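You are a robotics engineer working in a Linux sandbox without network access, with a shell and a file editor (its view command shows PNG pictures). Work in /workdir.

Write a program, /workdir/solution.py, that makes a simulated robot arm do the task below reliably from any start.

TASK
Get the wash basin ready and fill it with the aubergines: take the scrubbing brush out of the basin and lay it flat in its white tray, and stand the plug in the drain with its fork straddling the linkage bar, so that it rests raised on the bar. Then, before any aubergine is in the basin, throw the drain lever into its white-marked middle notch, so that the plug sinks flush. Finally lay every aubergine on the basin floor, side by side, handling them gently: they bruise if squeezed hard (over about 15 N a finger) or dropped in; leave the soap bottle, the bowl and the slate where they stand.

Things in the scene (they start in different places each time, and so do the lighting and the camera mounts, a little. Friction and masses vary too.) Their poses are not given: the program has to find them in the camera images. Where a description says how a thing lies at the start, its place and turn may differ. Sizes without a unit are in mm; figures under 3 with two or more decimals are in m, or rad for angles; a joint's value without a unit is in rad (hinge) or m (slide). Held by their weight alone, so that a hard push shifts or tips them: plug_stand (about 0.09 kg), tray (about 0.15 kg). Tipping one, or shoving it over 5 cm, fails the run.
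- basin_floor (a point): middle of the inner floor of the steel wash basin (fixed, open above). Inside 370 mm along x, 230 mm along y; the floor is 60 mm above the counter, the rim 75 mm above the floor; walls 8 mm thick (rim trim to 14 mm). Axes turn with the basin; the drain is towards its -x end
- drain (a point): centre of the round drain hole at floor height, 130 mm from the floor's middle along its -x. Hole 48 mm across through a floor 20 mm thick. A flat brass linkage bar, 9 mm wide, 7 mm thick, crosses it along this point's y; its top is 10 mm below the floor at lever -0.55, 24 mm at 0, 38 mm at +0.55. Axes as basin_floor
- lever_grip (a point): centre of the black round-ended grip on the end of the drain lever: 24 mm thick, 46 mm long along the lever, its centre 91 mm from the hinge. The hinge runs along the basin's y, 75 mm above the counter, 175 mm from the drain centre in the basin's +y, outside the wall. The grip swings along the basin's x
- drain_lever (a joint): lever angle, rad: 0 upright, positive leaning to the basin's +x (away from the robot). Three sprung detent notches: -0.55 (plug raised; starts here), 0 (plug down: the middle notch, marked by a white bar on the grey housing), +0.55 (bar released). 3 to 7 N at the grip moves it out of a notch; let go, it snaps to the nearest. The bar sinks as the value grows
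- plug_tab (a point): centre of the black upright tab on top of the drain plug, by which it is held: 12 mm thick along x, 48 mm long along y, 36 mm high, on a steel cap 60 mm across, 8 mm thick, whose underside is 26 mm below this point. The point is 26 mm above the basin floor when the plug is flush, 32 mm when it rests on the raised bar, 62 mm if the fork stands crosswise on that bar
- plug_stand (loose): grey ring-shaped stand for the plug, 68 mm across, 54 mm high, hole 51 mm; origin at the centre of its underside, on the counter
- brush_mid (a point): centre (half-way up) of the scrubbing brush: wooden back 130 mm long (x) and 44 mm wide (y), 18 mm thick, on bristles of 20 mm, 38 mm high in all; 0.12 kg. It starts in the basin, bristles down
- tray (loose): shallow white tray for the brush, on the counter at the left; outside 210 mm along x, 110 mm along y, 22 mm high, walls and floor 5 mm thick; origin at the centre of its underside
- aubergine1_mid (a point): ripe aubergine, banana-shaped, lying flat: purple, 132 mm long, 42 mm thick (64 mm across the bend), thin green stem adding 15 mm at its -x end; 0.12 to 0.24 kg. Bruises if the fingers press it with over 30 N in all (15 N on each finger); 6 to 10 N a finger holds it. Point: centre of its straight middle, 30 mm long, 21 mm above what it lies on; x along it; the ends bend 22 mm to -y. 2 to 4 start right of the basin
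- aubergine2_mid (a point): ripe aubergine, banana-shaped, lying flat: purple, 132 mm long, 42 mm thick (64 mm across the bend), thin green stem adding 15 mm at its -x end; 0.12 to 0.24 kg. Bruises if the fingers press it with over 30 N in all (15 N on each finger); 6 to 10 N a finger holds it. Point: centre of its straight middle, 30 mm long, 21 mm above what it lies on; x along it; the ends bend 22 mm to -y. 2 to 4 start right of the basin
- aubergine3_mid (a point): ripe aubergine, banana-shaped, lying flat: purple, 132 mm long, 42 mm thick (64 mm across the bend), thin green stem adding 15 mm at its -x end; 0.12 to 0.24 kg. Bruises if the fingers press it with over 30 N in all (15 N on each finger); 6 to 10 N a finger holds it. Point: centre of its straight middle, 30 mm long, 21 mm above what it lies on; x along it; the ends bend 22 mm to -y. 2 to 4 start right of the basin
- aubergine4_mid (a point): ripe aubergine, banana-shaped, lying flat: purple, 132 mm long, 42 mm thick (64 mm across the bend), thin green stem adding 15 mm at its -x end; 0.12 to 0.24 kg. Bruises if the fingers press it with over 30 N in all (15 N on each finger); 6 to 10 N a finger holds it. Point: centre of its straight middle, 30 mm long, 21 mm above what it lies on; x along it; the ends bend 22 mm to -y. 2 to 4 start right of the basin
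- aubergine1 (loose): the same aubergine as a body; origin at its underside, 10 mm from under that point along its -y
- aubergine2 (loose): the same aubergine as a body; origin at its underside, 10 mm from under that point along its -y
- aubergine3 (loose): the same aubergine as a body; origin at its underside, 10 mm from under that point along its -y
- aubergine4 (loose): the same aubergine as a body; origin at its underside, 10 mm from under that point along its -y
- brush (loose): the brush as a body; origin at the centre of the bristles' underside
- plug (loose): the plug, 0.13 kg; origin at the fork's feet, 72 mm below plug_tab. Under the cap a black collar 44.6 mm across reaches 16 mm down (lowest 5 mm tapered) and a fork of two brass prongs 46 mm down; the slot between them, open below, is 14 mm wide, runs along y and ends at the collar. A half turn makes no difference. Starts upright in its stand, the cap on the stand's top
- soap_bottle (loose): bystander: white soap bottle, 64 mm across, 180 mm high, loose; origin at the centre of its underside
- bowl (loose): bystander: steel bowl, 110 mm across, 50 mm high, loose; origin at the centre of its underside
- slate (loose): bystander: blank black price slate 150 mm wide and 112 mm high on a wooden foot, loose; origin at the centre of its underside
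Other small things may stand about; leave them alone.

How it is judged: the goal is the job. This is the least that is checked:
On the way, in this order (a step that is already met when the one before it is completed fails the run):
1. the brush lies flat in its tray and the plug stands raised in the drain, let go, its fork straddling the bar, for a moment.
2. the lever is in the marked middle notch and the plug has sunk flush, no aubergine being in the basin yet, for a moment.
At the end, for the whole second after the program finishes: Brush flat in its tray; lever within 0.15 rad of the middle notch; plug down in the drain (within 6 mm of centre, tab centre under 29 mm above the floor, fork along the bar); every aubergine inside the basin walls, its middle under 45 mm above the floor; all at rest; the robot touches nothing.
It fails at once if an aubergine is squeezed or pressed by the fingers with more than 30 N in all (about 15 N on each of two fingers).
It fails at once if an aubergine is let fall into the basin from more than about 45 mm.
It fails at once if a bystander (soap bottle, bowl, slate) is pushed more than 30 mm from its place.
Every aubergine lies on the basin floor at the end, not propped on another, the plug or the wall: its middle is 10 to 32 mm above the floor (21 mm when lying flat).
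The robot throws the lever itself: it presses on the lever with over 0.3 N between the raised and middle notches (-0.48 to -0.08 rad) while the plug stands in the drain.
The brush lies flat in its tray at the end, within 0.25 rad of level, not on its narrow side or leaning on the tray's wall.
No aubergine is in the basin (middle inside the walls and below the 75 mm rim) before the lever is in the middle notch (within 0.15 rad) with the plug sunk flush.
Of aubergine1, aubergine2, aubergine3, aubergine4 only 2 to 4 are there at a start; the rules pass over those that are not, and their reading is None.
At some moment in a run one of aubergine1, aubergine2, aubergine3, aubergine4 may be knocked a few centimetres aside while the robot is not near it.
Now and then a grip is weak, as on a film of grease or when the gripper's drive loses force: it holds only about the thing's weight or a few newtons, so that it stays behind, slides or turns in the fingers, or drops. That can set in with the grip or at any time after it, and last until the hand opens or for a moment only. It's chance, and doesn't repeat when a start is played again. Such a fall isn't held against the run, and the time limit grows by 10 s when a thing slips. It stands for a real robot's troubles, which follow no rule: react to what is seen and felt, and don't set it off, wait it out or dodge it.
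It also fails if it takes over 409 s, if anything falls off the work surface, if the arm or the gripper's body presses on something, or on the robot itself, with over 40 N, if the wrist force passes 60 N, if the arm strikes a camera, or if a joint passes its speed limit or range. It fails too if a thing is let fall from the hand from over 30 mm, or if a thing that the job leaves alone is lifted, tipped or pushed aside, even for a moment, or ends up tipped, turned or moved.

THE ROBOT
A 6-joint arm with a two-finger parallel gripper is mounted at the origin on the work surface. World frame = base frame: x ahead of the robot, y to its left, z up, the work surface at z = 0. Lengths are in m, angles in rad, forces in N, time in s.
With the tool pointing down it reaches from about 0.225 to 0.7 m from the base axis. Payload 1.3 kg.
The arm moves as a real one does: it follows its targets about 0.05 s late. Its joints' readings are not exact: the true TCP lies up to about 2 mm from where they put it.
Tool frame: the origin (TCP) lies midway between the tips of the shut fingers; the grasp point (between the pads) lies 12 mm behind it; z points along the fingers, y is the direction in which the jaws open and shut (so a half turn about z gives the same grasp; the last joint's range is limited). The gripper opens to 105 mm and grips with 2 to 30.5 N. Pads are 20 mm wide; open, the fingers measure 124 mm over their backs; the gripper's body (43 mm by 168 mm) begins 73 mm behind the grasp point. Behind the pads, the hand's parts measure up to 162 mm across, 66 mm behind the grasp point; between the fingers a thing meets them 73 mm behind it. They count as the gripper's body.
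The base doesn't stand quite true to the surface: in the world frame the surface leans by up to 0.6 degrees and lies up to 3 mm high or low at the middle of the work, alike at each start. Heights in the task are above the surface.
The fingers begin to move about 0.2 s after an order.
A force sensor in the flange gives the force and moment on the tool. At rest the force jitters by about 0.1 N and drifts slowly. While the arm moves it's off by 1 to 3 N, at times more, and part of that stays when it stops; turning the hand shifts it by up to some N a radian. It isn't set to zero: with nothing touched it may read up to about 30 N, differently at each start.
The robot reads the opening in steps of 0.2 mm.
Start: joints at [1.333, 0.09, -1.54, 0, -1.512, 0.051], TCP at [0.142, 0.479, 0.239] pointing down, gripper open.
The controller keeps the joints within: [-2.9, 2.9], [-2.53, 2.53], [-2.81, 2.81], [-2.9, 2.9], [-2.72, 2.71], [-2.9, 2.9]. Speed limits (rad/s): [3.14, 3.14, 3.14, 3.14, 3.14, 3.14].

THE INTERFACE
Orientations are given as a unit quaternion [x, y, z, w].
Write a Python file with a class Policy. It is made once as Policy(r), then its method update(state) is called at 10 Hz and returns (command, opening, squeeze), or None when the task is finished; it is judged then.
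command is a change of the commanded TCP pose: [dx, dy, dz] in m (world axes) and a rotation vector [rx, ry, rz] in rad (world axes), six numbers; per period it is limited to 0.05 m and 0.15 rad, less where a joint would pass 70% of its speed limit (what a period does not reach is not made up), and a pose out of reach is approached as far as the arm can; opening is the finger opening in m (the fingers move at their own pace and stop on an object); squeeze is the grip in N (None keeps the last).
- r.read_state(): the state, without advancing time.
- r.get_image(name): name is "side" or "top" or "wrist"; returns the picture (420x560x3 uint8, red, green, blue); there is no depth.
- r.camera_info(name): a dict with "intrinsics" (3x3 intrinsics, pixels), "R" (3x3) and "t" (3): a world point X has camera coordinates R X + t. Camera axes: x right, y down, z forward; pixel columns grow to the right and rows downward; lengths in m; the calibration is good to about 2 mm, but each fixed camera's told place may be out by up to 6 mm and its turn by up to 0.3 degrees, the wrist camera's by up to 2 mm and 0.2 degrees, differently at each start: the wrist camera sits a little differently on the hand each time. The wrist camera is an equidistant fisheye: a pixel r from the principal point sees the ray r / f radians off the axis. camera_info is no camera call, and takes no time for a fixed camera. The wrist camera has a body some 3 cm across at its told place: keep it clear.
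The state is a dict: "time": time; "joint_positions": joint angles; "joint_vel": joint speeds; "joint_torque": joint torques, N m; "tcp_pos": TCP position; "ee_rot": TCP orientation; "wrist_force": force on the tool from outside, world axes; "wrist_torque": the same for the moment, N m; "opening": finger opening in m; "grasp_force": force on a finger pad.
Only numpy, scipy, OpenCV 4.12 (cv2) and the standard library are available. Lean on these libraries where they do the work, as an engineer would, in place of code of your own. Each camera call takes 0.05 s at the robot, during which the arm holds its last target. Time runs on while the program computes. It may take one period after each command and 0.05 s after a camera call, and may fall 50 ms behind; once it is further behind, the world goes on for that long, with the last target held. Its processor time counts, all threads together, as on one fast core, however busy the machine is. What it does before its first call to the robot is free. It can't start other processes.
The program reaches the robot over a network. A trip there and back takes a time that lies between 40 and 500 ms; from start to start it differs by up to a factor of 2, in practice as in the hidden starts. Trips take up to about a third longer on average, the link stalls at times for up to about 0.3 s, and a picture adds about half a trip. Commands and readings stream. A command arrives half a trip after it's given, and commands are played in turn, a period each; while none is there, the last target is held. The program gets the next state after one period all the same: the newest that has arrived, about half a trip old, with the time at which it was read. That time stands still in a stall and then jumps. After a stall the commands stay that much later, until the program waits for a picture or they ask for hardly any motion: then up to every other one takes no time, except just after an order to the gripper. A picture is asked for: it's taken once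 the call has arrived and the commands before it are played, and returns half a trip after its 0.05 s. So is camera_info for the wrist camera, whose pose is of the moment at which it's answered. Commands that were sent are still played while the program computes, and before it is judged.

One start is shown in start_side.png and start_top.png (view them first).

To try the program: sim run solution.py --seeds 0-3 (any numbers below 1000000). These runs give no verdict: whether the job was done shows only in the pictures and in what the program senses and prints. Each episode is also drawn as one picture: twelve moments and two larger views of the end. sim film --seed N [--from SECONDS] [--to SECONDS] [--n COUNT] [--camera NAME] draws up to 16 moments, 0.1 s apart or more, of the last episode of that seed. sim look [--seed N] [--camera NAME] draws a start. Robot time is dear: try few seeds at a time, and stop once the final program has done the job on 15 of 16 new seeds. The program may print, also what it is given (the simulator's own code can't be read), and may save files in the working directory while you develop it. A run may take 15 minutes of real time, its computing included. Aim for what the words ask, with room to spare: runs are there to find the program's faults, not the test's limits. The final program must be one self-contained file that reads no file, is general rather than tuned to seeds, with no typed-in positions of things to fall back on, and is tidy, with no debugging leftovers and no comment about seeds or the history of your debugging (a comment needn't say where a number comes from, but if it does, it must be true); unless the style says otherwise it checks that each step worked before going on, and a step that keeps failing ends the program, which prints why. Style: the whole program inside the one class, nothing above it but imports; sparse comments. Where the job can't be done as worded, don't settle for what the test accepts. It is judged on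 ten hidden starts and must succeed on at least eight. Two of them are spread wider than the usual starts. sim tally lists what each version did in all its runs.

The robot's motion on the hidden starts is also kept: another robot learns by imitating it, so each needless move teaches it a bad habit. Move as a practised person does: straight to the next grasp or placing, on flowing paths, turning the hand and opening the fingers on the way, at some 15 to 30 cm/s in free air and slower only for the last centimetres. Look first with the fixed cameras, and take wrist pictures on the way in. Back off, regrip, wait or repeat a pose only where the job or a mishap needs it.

View /workdir/start_side.png

View /workdir/start_top.png

```bash
cd /workdir; ls -la; sim --help; nproc; python3 -c "import cv2,scipy,numpy,sys;print(cv2.__version__,scipy.__version__,numpy.__version__,sys.version)"; pip list 2>/dev/null
```

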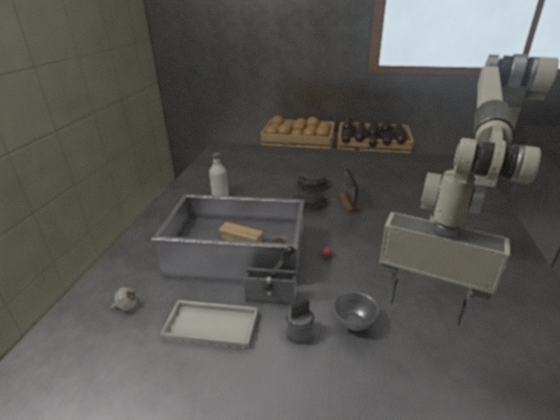

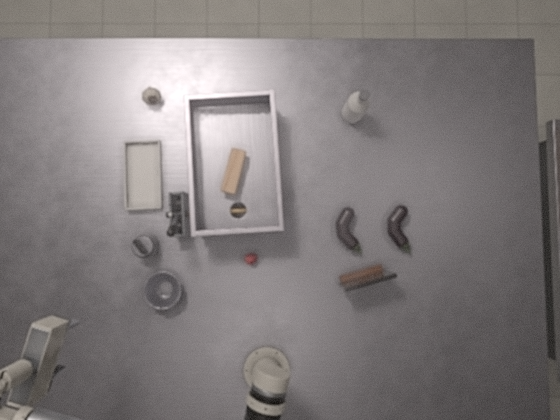

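```text
total 588
drwxr-xr-x  3 agent agent   4096 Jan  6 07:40 .
drwxr-xr-x 23 root  root    4096 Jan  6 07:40 ..
drwxr-xr-x  2 agent agent   4096 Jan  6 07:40 pics
-rw-r--r--  1 agent agent 277983 Jan  1  1970 start_side.png
-rw-r--r--  1 agent agent 307445 Jan  1  1970 start_top.png
usage: sim [-h] {run,look,film,tally} ...

positional arguments:
  {run,look,film,tally}

options:
  -h, --help            show this help message and exit
4
4.12.0 1.16.1 2.3.5 3.13.15 (main, Aug  5 2026, 12:25:43) [GCC 15.3.0]
```

```bash
cd /workdir; for c in run look film tally; do sim $c --help; done; ls pics; time sim look --seed 1; ls pics
```

```text
usage: sim run [-h] [--seeds SEEDS] [--film] program

positional arguments:
  program

options:
  -h, --help     show this help message and exit
  --seeds SEEDS
  --film
usage: sim look [-h] [--seed SEED] [--camera CAMERA]

options:
  -h, --help       show this help message and exit
  --seed SEED
  --camera CAMERA
usage: sim film [-h] [--seed SEED] [--from START] [--to STOP] [--n N]
                [--camera CAMERA]

options:
  -h, --help       show this help message and exit
  --seed SEED
  --from START
  --to STOP
  --n N
  --camera CAMERA
usage: sim tally [-h] [program]

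positional arguments:
  program

options:
  -h, --help  show this help message and exit
picture: /workdir/pics/look_1.png
look_1.png

real	0m2.248s
user	0m0.033s
sys	0m0.000s
```

```bash
cd /workdir; mkdir -p data; cat > cap.py <<'E'
import numpy as np, cv2, pickle, os, time
class Policy:
    def __init__(s, r):
        s.r=r
        d={}
        d['st']=r.read_state()
        for n in ('top','side','wrist'):
            d[n]=r.get_image(n); d[n+'_i']=r.camera_info(n)
            print(n,r.read_state()['time'])
        d['top2']=r.get_image('top')
        k=len(os.listdir('/workdir/data'))
        key='%d_%d'%(time.time_ns(),os.getpid())
        pickle.dump(d,open('/workdir/data/c%s.pk'%key,'wb'))
        print(key)
        np.set_printoptions(precision=4,suppress=True)
        print(d['st'],d['top_i'],d['side_i'],d['wrist_i'])
    def update(s,st): return None
E
time sim run cap.py --seeds 0-1; ls data pics
```

View /workdir/pics/look_1.png

```text
seed 0: ran (2.67 s)
  peaks (forces smoothed over 0.04 s; joint_speed as a share of its limit): {'wrist_N': 0.02, 'joint_speed': 0.0}
  printed:
    top 0.2167
    side 0.525
    wrist 1.0
    1799221265946957851_949
    {'time': 0.0, 'joint_positions': array([ 1.3335,  0.0909, -1.5419,  0.0001, -1.5115,  0.0505]), 'joint_vel': array([ 0.0006, -0.0007, -0.0009, -0.0005, -0.0019, -0.0003]), 'joint_torque': array([ -0.0356, -11.6682,   8.2583,  -0.3459,   0.0078,   0.0023]), 'tcp_pos': array([0.1417, 0.4788, 0.2372]), 'ee_rot': array([ 0.8012,  0.5984, -0.0011,  0.0008]), 'wrist_force': array([ 3.0398,  5.0038, -8.3279]), 'wrist_torque': array([ 0.1291, -0.1728, -0.0553]), 'grasp_force': 0.0, 'opening': 0.105076} {'intrinsics': array([[407.8821,   0.    , 271.9526],
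           [  0.    , 407.8821, 205.9732],
           [  0.    ,   0.    ,   1.    ]]), 'R': array([[ 0.0111, -0.9999,  0.0056],
           [-0.9985, -0.0114, -0.0535],
           [ 0.0535, -0.005 , -0.9986]]), 't': array([-0.0146,  0.4896,  1.2444])} {'intrinsics': array([[371.0254,   0.    , 284.1269],
           [  0.    , 371.0254, 207.0694],
           [  0.    ,   0.    ,   1.    ]]), 'R': array([[-0.9816, -0.1907,  0.002 ],
           [-0.0987,  0.4993, -0.8608],
           [ 0.1632, -0.8452, -0.509 ]]), 't': array([0.4756, 0.15  , 1.1287])} {'intrinsics': array([[325.1923,   0.    , 284.7686],
           [  0.    , 325.1923, 206.7315],
           [  0.    ,   0.    ,   1.    ]]), 'R': array([[ 0.9591, -0.2832, -0.0001],
           [-0.2693, -0.9122,  0.3088],
           [-0.0876, -0.2962, -0.9511]]), 't': array([0.    , 0.4348, 0.5432])}
seed 1: ran (3.44 s)
  peaks (forces smoothed over 0.04 s; joint_speed as a share of its limit): {'wrist_N': 0.02, 'joint_speed': 0.0}
  printed:
    top 0.3
    side 0.7917
    wrist 1.5
    1799221266054592248_952
    {'time': 0.0, 'joint_positions': array([ 1.3335,  0.0909, -1.5419,  0.0001, -1.5115,  0.0505]), 'joint_vel': array([-0.0004, -0.0001, -0.0007,  0.    ,  0.0008,  0.0009]), 'joint_torque': array([ -0.0344, -11.6758,   8.2612,  -0.345 ,   0.0142,   0.0054]), 'tcp_pos': array([0.1417, 0.4788, 0.2372]), 'ee_rot': array([ 0.8012,  0.5984, -0.0011,  0.0008]), 'wrist_force': array([ 0.5135, -5.3682, -2.1636]), 'wrist_torque': array([-0.0446,  0.0257, -0.0505]), 'grasp_force': 0.0, 'opening': 0.105076} {'intrinsics': array([[407.8821,   0.    , 271.9526],
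           [  0.    , 407.8821, 205.9732],
           [  0.    ,   0.    ,   1.    ]]), 'R': array([[ 0.0145, -0.9994,  0.0315],
           [-0.9983, -0.0162, -0.0555],
           [ 0.056 , -0.0306, -0.998 ]]), 't': array([-0.0278,  0.4907,  1.225 ])} {'intrinsics': array([[371.0254,   0.    , 284.1269],
           [  0.    , 371.0254, 207.0694],
           [  0.    ,   0.    ,   1.    ]]), 'R': array([[-0.9871, -0.1601,  0.0037],
           [-0.0835,  0.4947, -0.865 ],
           [ 0.1366, -0.8542, -0.5017]]), 't': array([0.4621, 0.152 , 1.1337])} {'intrinsics': array([[325.1923,   0.    , 284.7686],
           [  0.    , 325.1923, 206.7315],
           [  0.    ,   0.    ,   1.    ]]), 'R': array([[ 0.9591, -0.2832, -0.0001],
           [-0.2693, -0.9122,  0.3088],
           [-0.0876, -0.2962, -0.9511]]), 't': array([0.    , 0.4348, 0.5432])}
2 run
data:
c1799221265946957851_949.pk
c1799221266054592248_952.pk

pics:
look_1.png

real	0m5.015s
user	0m0.028s
sys	0m0.008s
```

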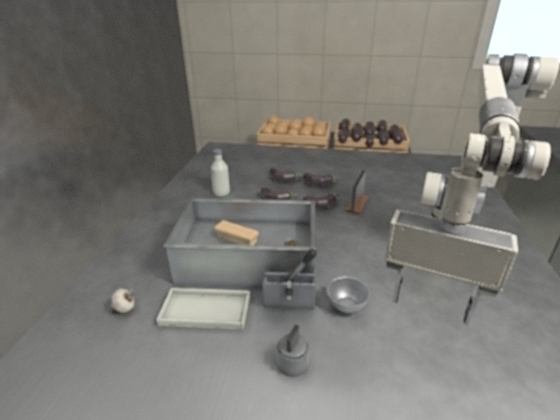

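```bash
cd /workdir; mv data/c*949.pk data/s0.pk; mv data/c*952.pk data/s1.pk; sim run cap.py --seeds 2-17 > cap.log; python3 - <<'E'
import re,os
s=None
for l in open('/workdir/cap.log'):
    m=re.match(r'seed (\d+).*\((.*) s',l)
    if m: s=m.group(1); print(l.strip())
    m=re.match(r'\s+(\d{15,}_\d+)',l)
    if m: os.rename('/workdir/data/c%s.pk'%m.group(1),'/workdir/data/s%s.pk'%s)
import pickle,cv2,numpy as np
for n in('top','side'):
  for h in (0,1):
    ims=[pickle.load(open('/workdir/data/s%d.pk'%i,'rb'))[n] for i in range(9*h,9*h+9)]
    cv2.imwrite('/workdir/pics/%s%d.png'%(n,h),np.vstack([np.hstack(ims[3*i:3*i+3]) for i in range(3)])[...,::-1])
E
```

View /workdir/pics/top0.png

View /workdir/pics/top1.png

View /workdir/pics/side0.png

```text
seed 2: ran (2.78 s)
seed 3: ran (2.77 s)
seed 4: ran (2.99 s)
seed 5: ran (2.88 s)
seed 6: ran (3.43 s)
seed 7: ran (3.25 s)
seed 8: ran (2.58 s)
seed 9: ran (2.56 s)
seed 10: ran (3.29 s)
seed 11: ran (2.48 s)
seed 12: ran (3.22 s)
seed 13: ran (2.5 s)
seed 14: ran (3.13 s)
seed 15: ran (2.79 s)
seed 16: ran (3.29 s)
seed 17: ran (3.36 s)
```

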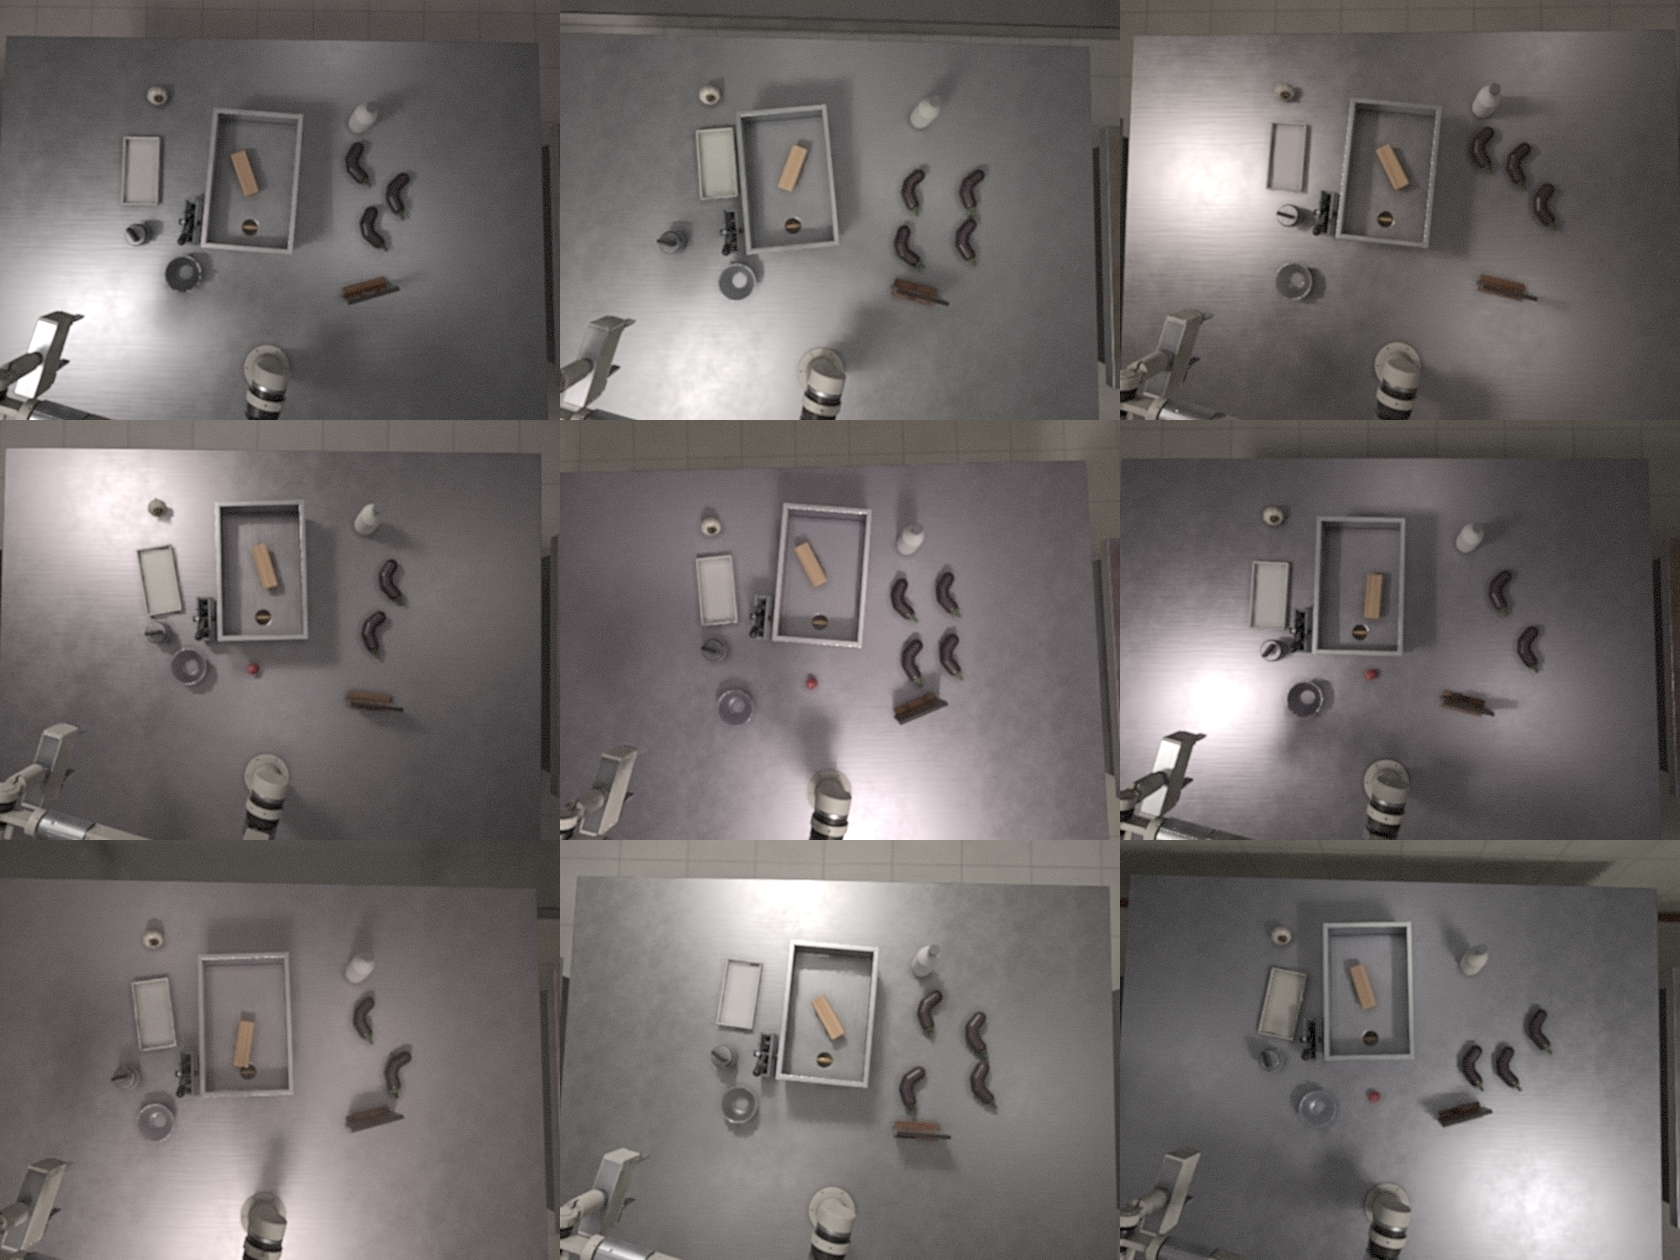

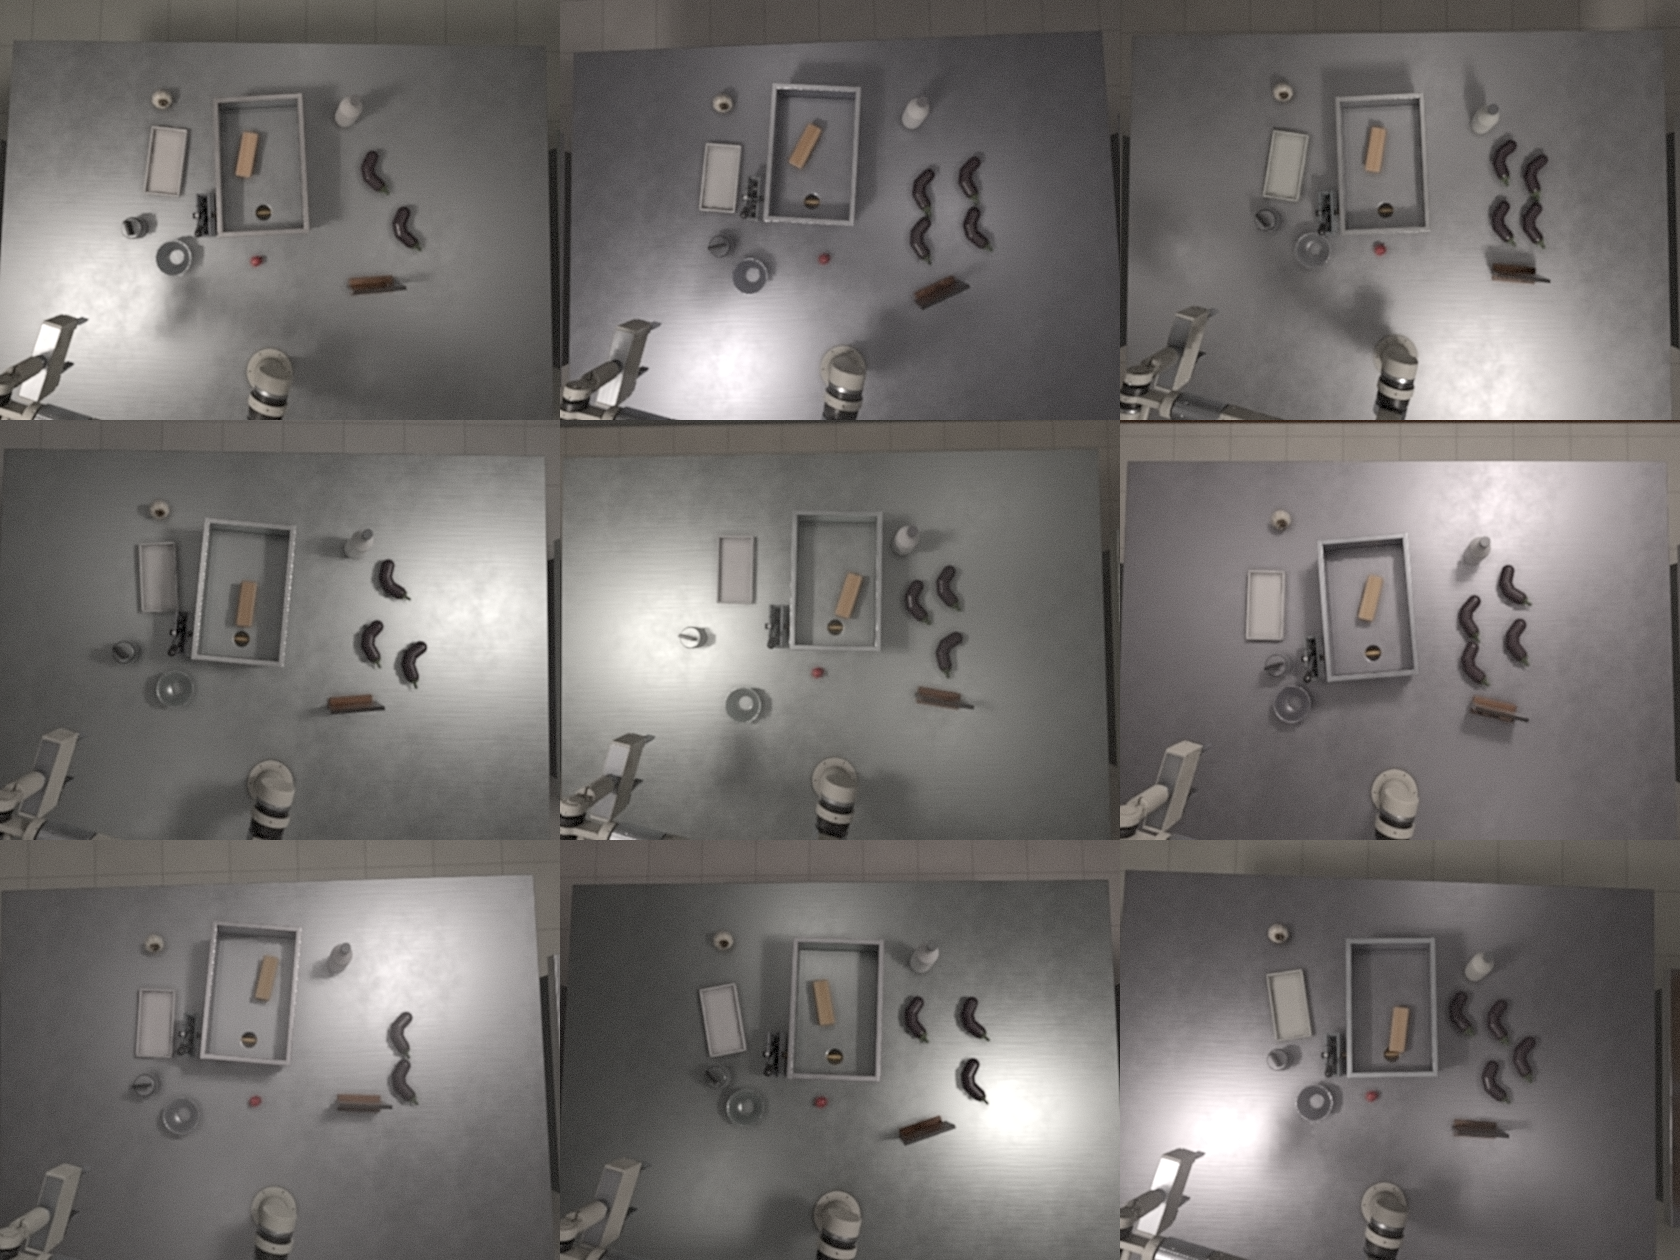

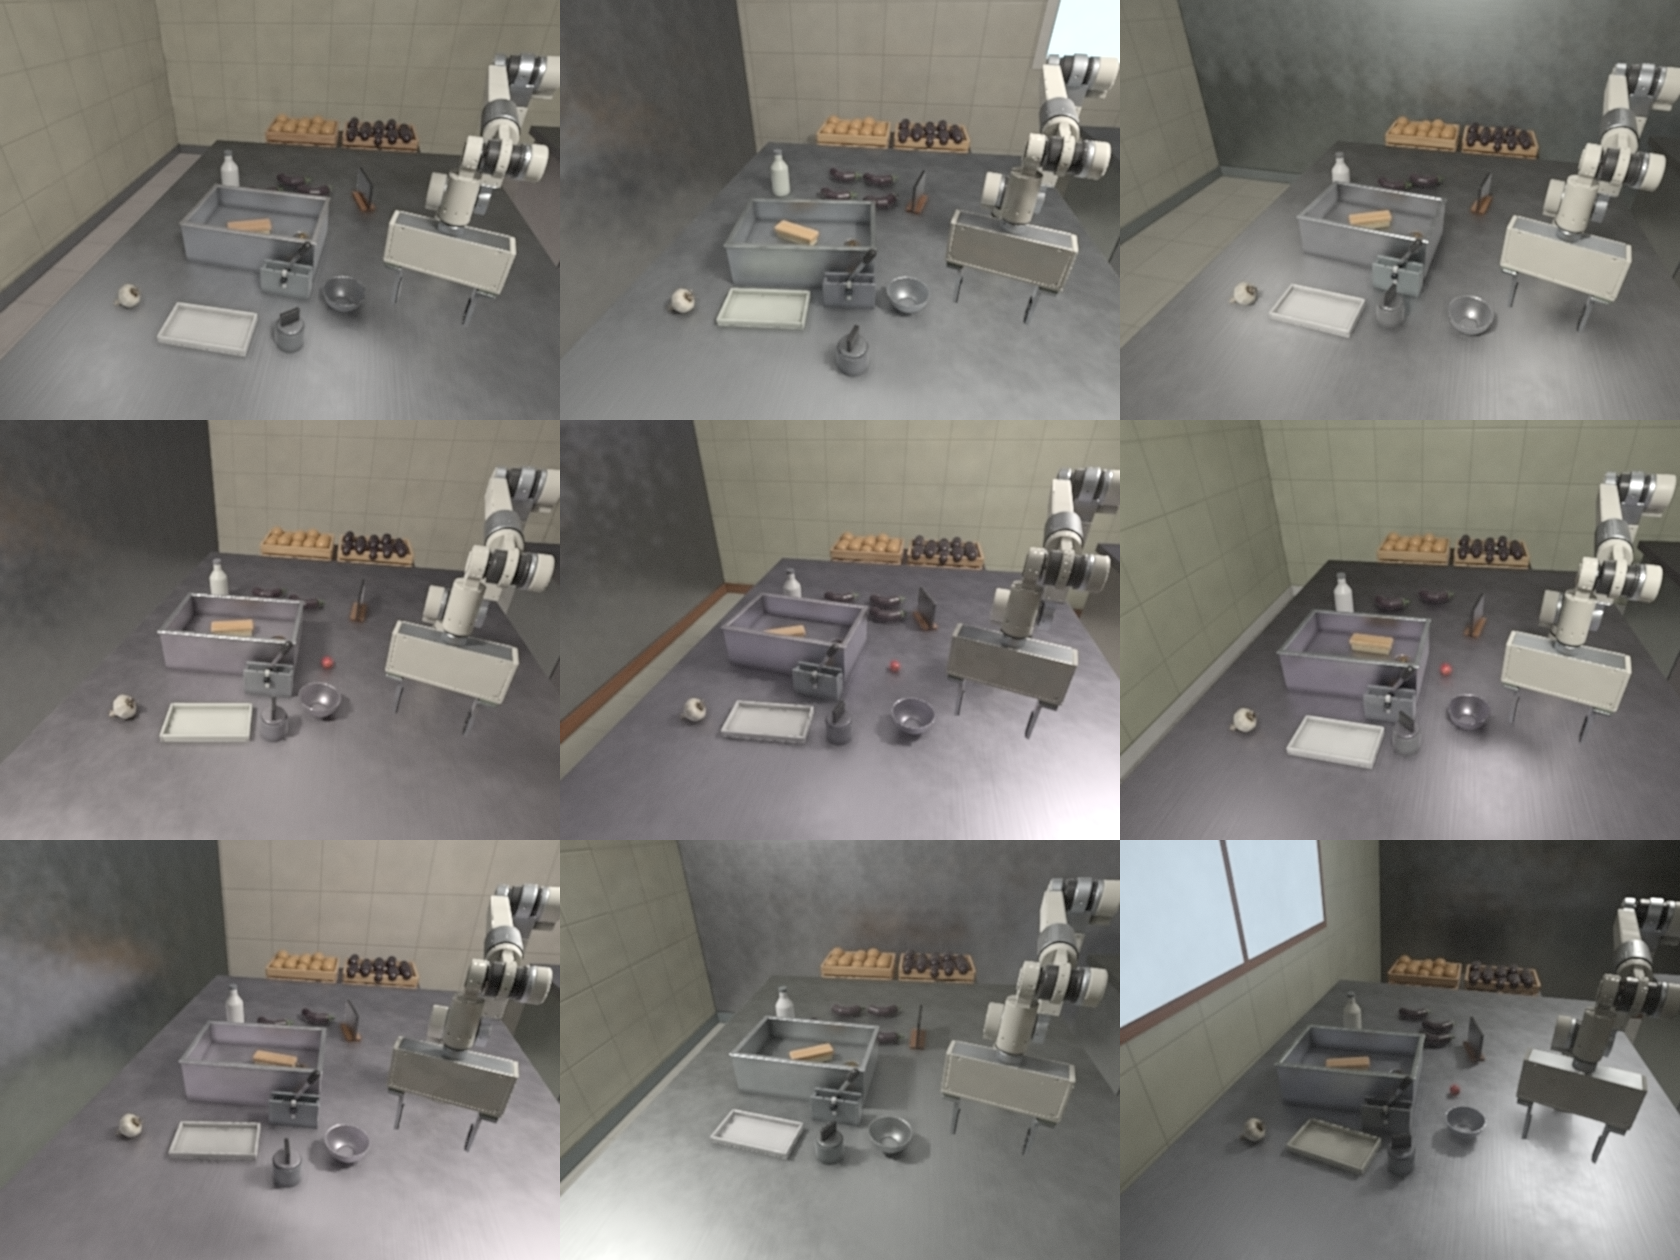

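```bash
cd /workdir; cat > u.py <<'E'
import pickle,cv2,numpy as np
from scipy.spatial.transform import Rotation as Ro
np.set_printoptions(precision=4,suppress=True,linewidth=160)
def L(i): return pickle.load(open('/workdir/data/s%d.pk'%i,'rb'))
def save(n,im): cv2.imwrite('/workdir/pics/%s.png'%n,np.ascontiguousarray(im[...,::-1]) if im.ndim==3 else im)
def grid(ims,c):
    ims=list(ims)
    while len(ims)%c: ims.append(ims[0]*0)
    return np.vstack([np.hstack(ims[i:i+c]) for i in range(0,len(ims),c)])
def up(im,k): return cv2.resize(im,None,fx=k,fy=k,interpolation=cv2.INTER_CUBIC)
E
python3 - <<'E'
from u import *
d=L(0)
save('z',grid([up(d['top'][80:320,100:420],3),up(d['side'][170:410,120:440],3),cv2.resize(d['wrist'],(960,720)),up(L(8)['top'][60:300,120:440],3)],2))
for i in range(5):
    d=L(i);st=d['st'];Re=Ro.from_quat(st['ee_rot']).as_matrix();w=d['wrist_i']
    C=-w['R'].T@w['t']
    print(Re.T@(C-st['tcp_pos']),(Re.T@w['R'].T).ravel(), w.keys())
    for n in('top','side'): print(n,-d[n+'_i']['R'].T@d[n+'_i']['t'], d[n+'_i']['intrinsics'][0])
print(Re)
E
```

View /workdir/pics/z.png

```text
[ 0.0816 -0.0003 -0.1454] [ 0.0007 -0.952  -0.3062  1.      0.0007  0.0001  0.0001 -0.3062  0.952 ] dict_keys(['intrinsics', 'R', 't'])
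top [ 0.4224 -0.0029  1.2688] [407.8821   0.     271.9526]
side [0.2975 0.9697 0.7027] [371.0254   0.     284.1269]
[ 0.0816 -0.0003 -0.1454] [ 0.0007 -0.952  -0.3062  1.      0.0007  0.0001  0.0001 -0.3062  0.952 ] dict_keys(['intrinsics', 'R', 't'])
top [0.4217 0.0177 1.2506] [407.8821   0.     271.9526]
side [0.3139 0.9672 0.6985] [371.0254   0.     284.1269]
[ 0.0816 -0.0003 -0.1454] [ 0.0007 -0.952  -0.3062  1.      0.0007  0.0001  0.0001 -0.3062  0.952 ] dict_keys(['intrinsics', 'R', 't'])
top [ 0.4195 -0.011   1.252 ] [407.8821   0.     271.9526]
side [0.299  0.9781 0.7066] [371.0254   0.     284.1269]
[ 0.0816 -0.0003 -0.1454] [ 0.0007 -0.952  -0.3062  1.      0.0007  0.0001  0.0001 -0.3062  0.952 ] dict_keys(['intrinsics', 'R', 't'])
top [ 0.4491 -0.0156  1.2839] [407.8821   0.     271.9526]
side [0.3141 0.9796 0.6969] [371.0254   0.     284.1269]
[ 0.0816 -0.0003 -0.1454] [ 0.0007 -0.952  -0.3062  1.      0.0007  0.0001  0.0001 -0.3062  0.952 ] dict_keys(['intrinsics', 'R', 't'])
top [ 0.4373 -0.0101  1.2738] [407.8821   0.     271.9526]
side [0.2915 0.9772 0.6983] [371.0254   0.     284.1269]
[[ 0.2838  0.9589 -0.0008]
 [ 0.9589 -0.2838 -0.0026]
 [-0.0027  0.     -1.    ]]
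```

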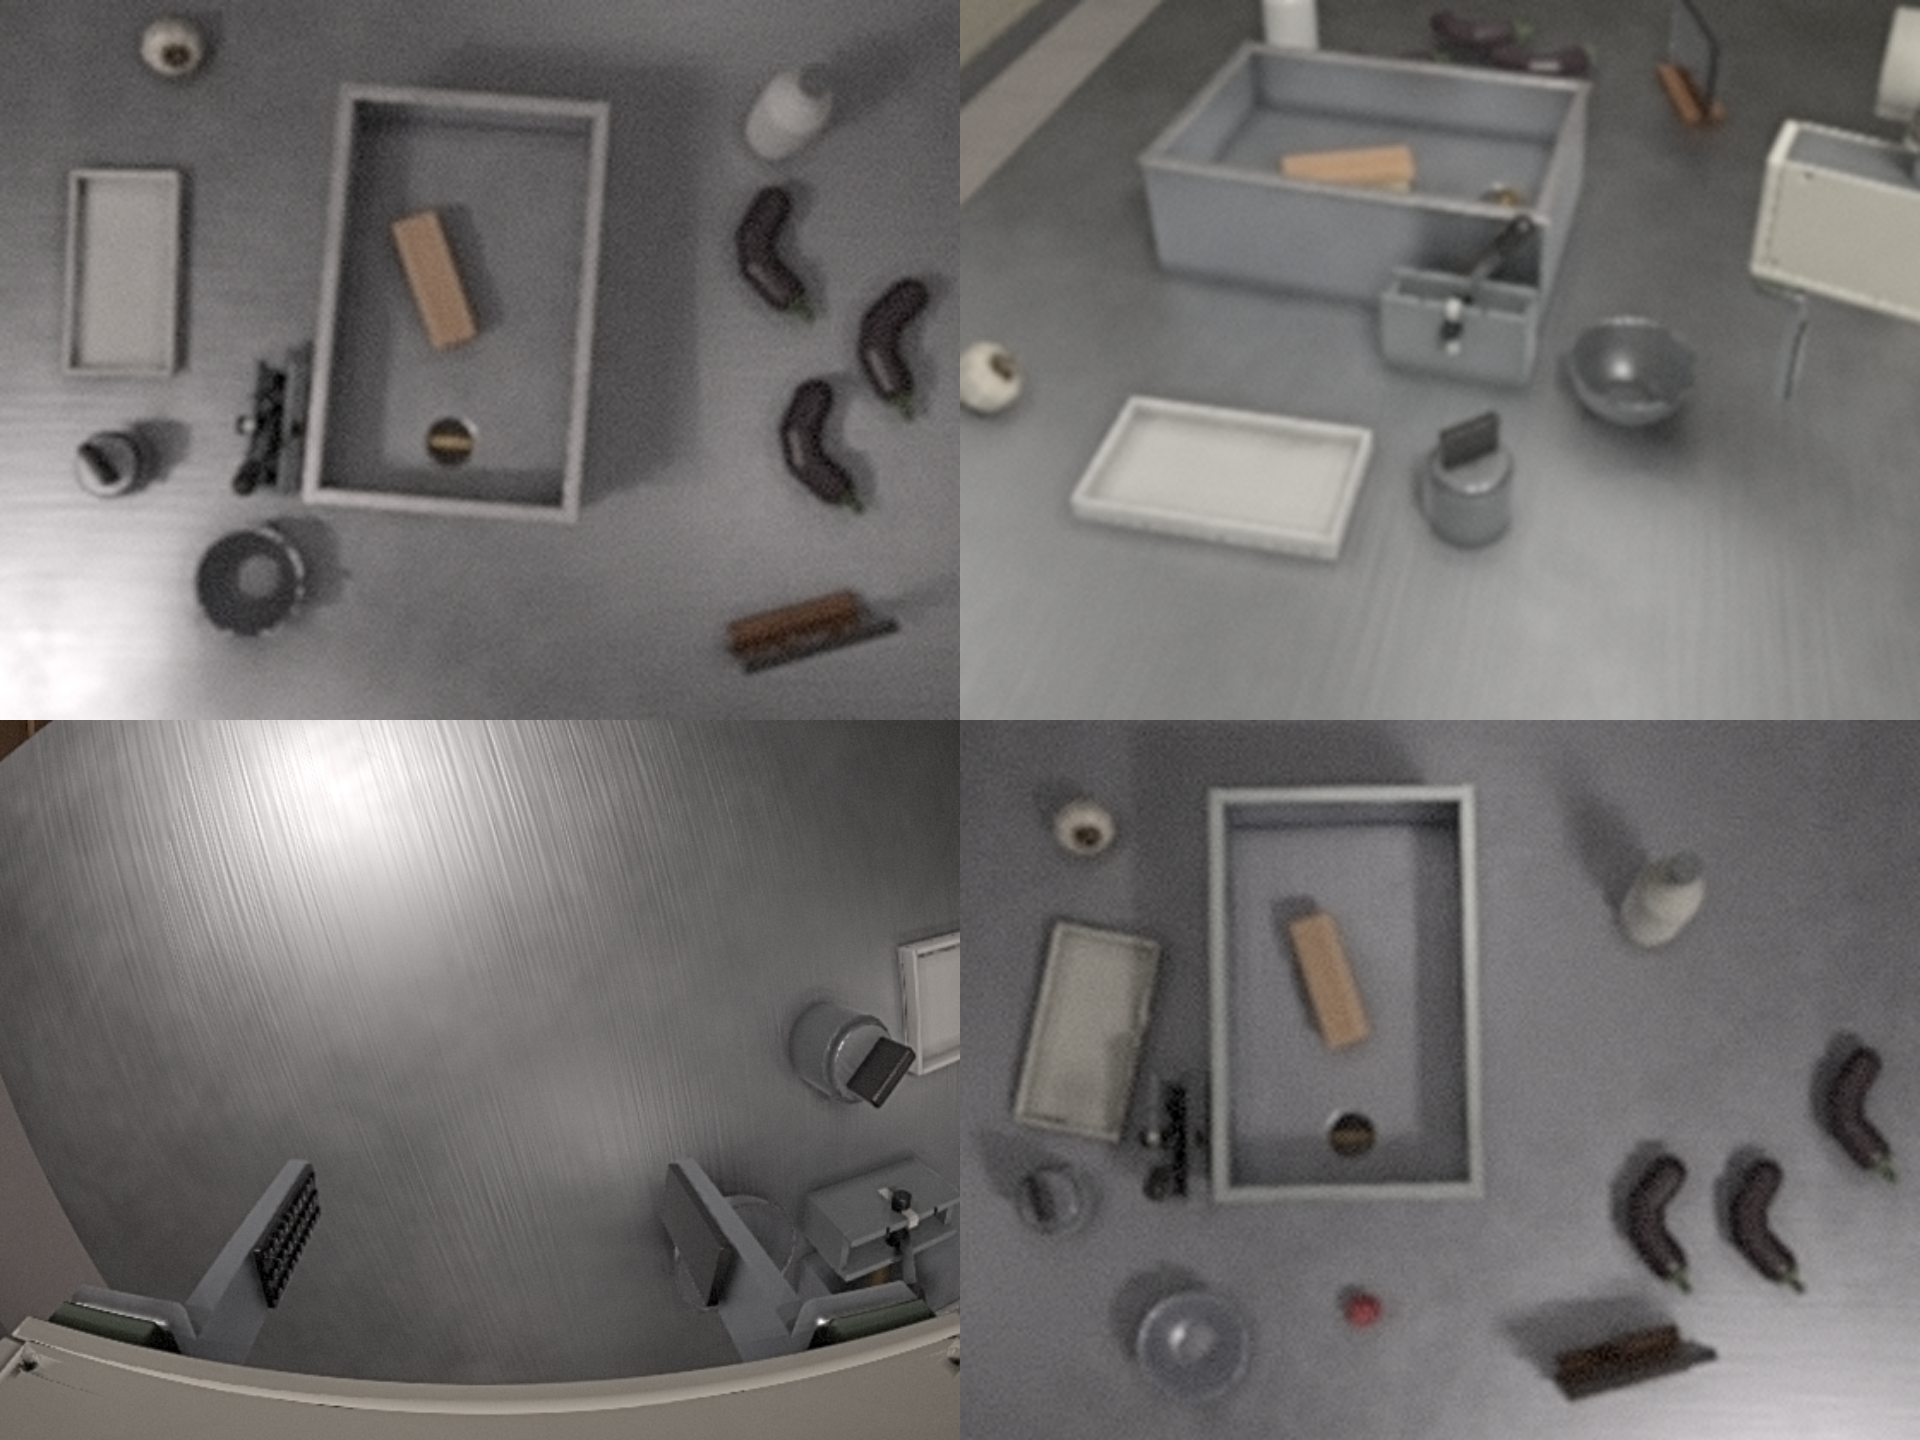

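```bash
cd /workdir; cat > v1.py <<'E'
from u import *
import time
def rot(a): return np.array([[np.cos(a),-np.sin(a)],[np.sin(a),np.cos(a)]])
def proj(v,P):
    c=P@v['R'].T+v['t'];K=v['intrinsics']
    if v.get('fish'):
        r=np.hypot(c[...,0],c[...,1])+1e-9; k=np.arctan2(r,c[...,2])/r
    else: k=1/c[...,2]
    return c[...,:2]*k[...,None]*K[0,0]+K[:2,2]
def plan(v,img,c,half,z,res,yaw=0):
    a=np.arange(-half[0],half[0]+1e-9,res);b=np.arange(-half[1],half[1]+1e-9,res)
    G=np.stack(np.meshgrid(a,b,indexing='ij'),-1)@rot(yaw).T+c
    uv=proj(v,np.dstack([G,np.full(G.shape[:2],z)])).astype('f4')
    return cv2.remap(img,uv,None,cv2.INTER_LINEAR,borderMode=cv2.BORDER_REPLICATE),G
def findrect(v,img,c,half,z,rects,yaws,res=.003):
    g=cv2.GaussianBlur(np.log(img.astype('f4').mean(2)+10),(0,0),.8)
    best=(-1,)
    for yaw in yaws:
        p,G=plan(v,g,c,half,z,res,yaw)
        gx,gy=[np.tanh(np.abs(cv2.Sobel(p,-1,*k))/8/.04) for k in((0,1),(1,0))]
        S=0
        for lx,ly in rects:
            nx,ny=round(lx/2/res),round(ly/2/res)
            A=cv2.blur(gx,(2*ny+1,1));B=cv2.blur(gy,(1,2*nx+1))
            S=S+np.roll(A,nx,0)+np.roll(A,-nx,0)+np.roll(B,ny,1)+np.roll(B,-ny,1)
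        S=S[nx:-nx,ny:-ny];i=np.unravel_index(S.argmax(),S.shape)
        if S[i]>best[0]: best=(S[i]/1,*G[nx:-nx,ny:-ny][i],yaw)
    return np.array(best)
if __name__=='__main__':
  out=[]
  for s in range(18):
    d=L(s);v=d['top_i'];t=time.time()
    b=findrect(v,d['top'],[.55,0],[.35,.35],.135,[(.37,.23),(.398,.258)],np.arange(-.3,.31,.02))
    tr=findrect(v,d['top'],[.55,b[2]+.33],[.25,.2],.022,[(.21,.11)],np.arange(-.5,.51,.04))
    print(s,b,tr,np.hypot(*tr[1:3]),time.time()-t)
    p,G=plan(v,d['top'],[.5,0],[.35,.55],.03,.002)
    out.append(p[::-1,::-1])
  save('z',grid(out[:15],3))
E
python3 v1.py
```

View /workdir/pics/z.png

```text
0 [ 7.7855  0.5549  0.0488 -0.08  ] [3.541  0.594  0.3806 0.02  ] 0.7054721580240972 0.2082514762878418
1 [7.2405 0.5592 0.1079 0.12  ] [3.8849 0.614  0.3307 0.1   ] 0.6974213503493504 0.14882779121398926
2 [ 7.6234  0.5687  0.0263 -0.1   ] [ 3.7499  0.6294  0.3435 -0.06  ] 0.717002870178795 0.1361231803894043
3 [7.4564 0.6223 0.0189 0.04  ] [3.8957 0.6057 0.3387 0.18  ] 0.6939970452783686 0.13786816596984863
4 [ 7.6577  0.6451  0.0065 -0.1   ] [3.8285 0.6212 0.3358 0.06  ] 0.7061287571116012 0.1434781551361084
5 [ 7.5286  0.5915  0.0752 -0.02  ] [ 3.4985  0.5763  0.3595 -0.06  ] 0.6792575377307882 0.1443653106689453
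6 [7.1937 0.5547 0.0582 0.04  ] [3.6772 0.5921 0.3406 0.14  ] 0.6830520558019936 0.128587007522583
7 [ 7.0845  0.5824  0.0231 -0.06  ] [ 3.6172  0.6452  0.2903 -0.1   ] 0.7074953612967718 0.12878894805908203
8 [7.7412 0.6414 0.0677 0.04  ] [ 3.8431  0.6144  0.3382 -0.18  ] 0.7013324402501777 0.13210606575012207
9 [6.6927 0.6148 0.038  0.06  ] [ 3.7136  0.641   0.3236 -0.1   ] 0.7181005983921817 0.13397932052612305
10 [ 7.7031  0.6318  0.0697 -0.08  ] [ 3.891   0.5879  0.3667 -0.1   ] 0.6929076863082393 0.13485074043273926
11 [6.9366 0.5796 0.0352 0.04  ] [ 3.6929  0.5897  0.3377 -0.18  ] 0.6795360753421731 0.1273810863494873
12 [ 7.5768  0.5638  0.0842 -0.08  ] [3.3663 0.6248 0.3535 0.06  ] 0.7178650196204519 0.1285550594329834
13 [ 6.6956  0.6048 -0.0072 -0.04  ] [ 3.3999  0.656   0.3024 -0.06  ] 0.722321237582768 0.14469051361083984
14 [6.7426 0.5504 0.0823 0.08  ] [ 3.5261  0.5667  0.398  -0.02  ] 0.6924881659785815 0.16732406616210938
15 [ 6.5489  0.6476  0.0497 -0.12  ] [ 3.293   0.5673  0.3518 -0.1   ] 0.6675313167543575 0.16392850875854492
16 [ 7.0013  0.5959 -0.0038 -0.04  ] [3.8687 0.5802 0.3388 0.18  ] 0.6718906941946065 0.13436460494995117
17 [7.7467 0.5839 0.0024 0.04  ] [3.56   0.6006 0.2999 0.18  ] 0.6713380197219629 0.14777636528015137
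```

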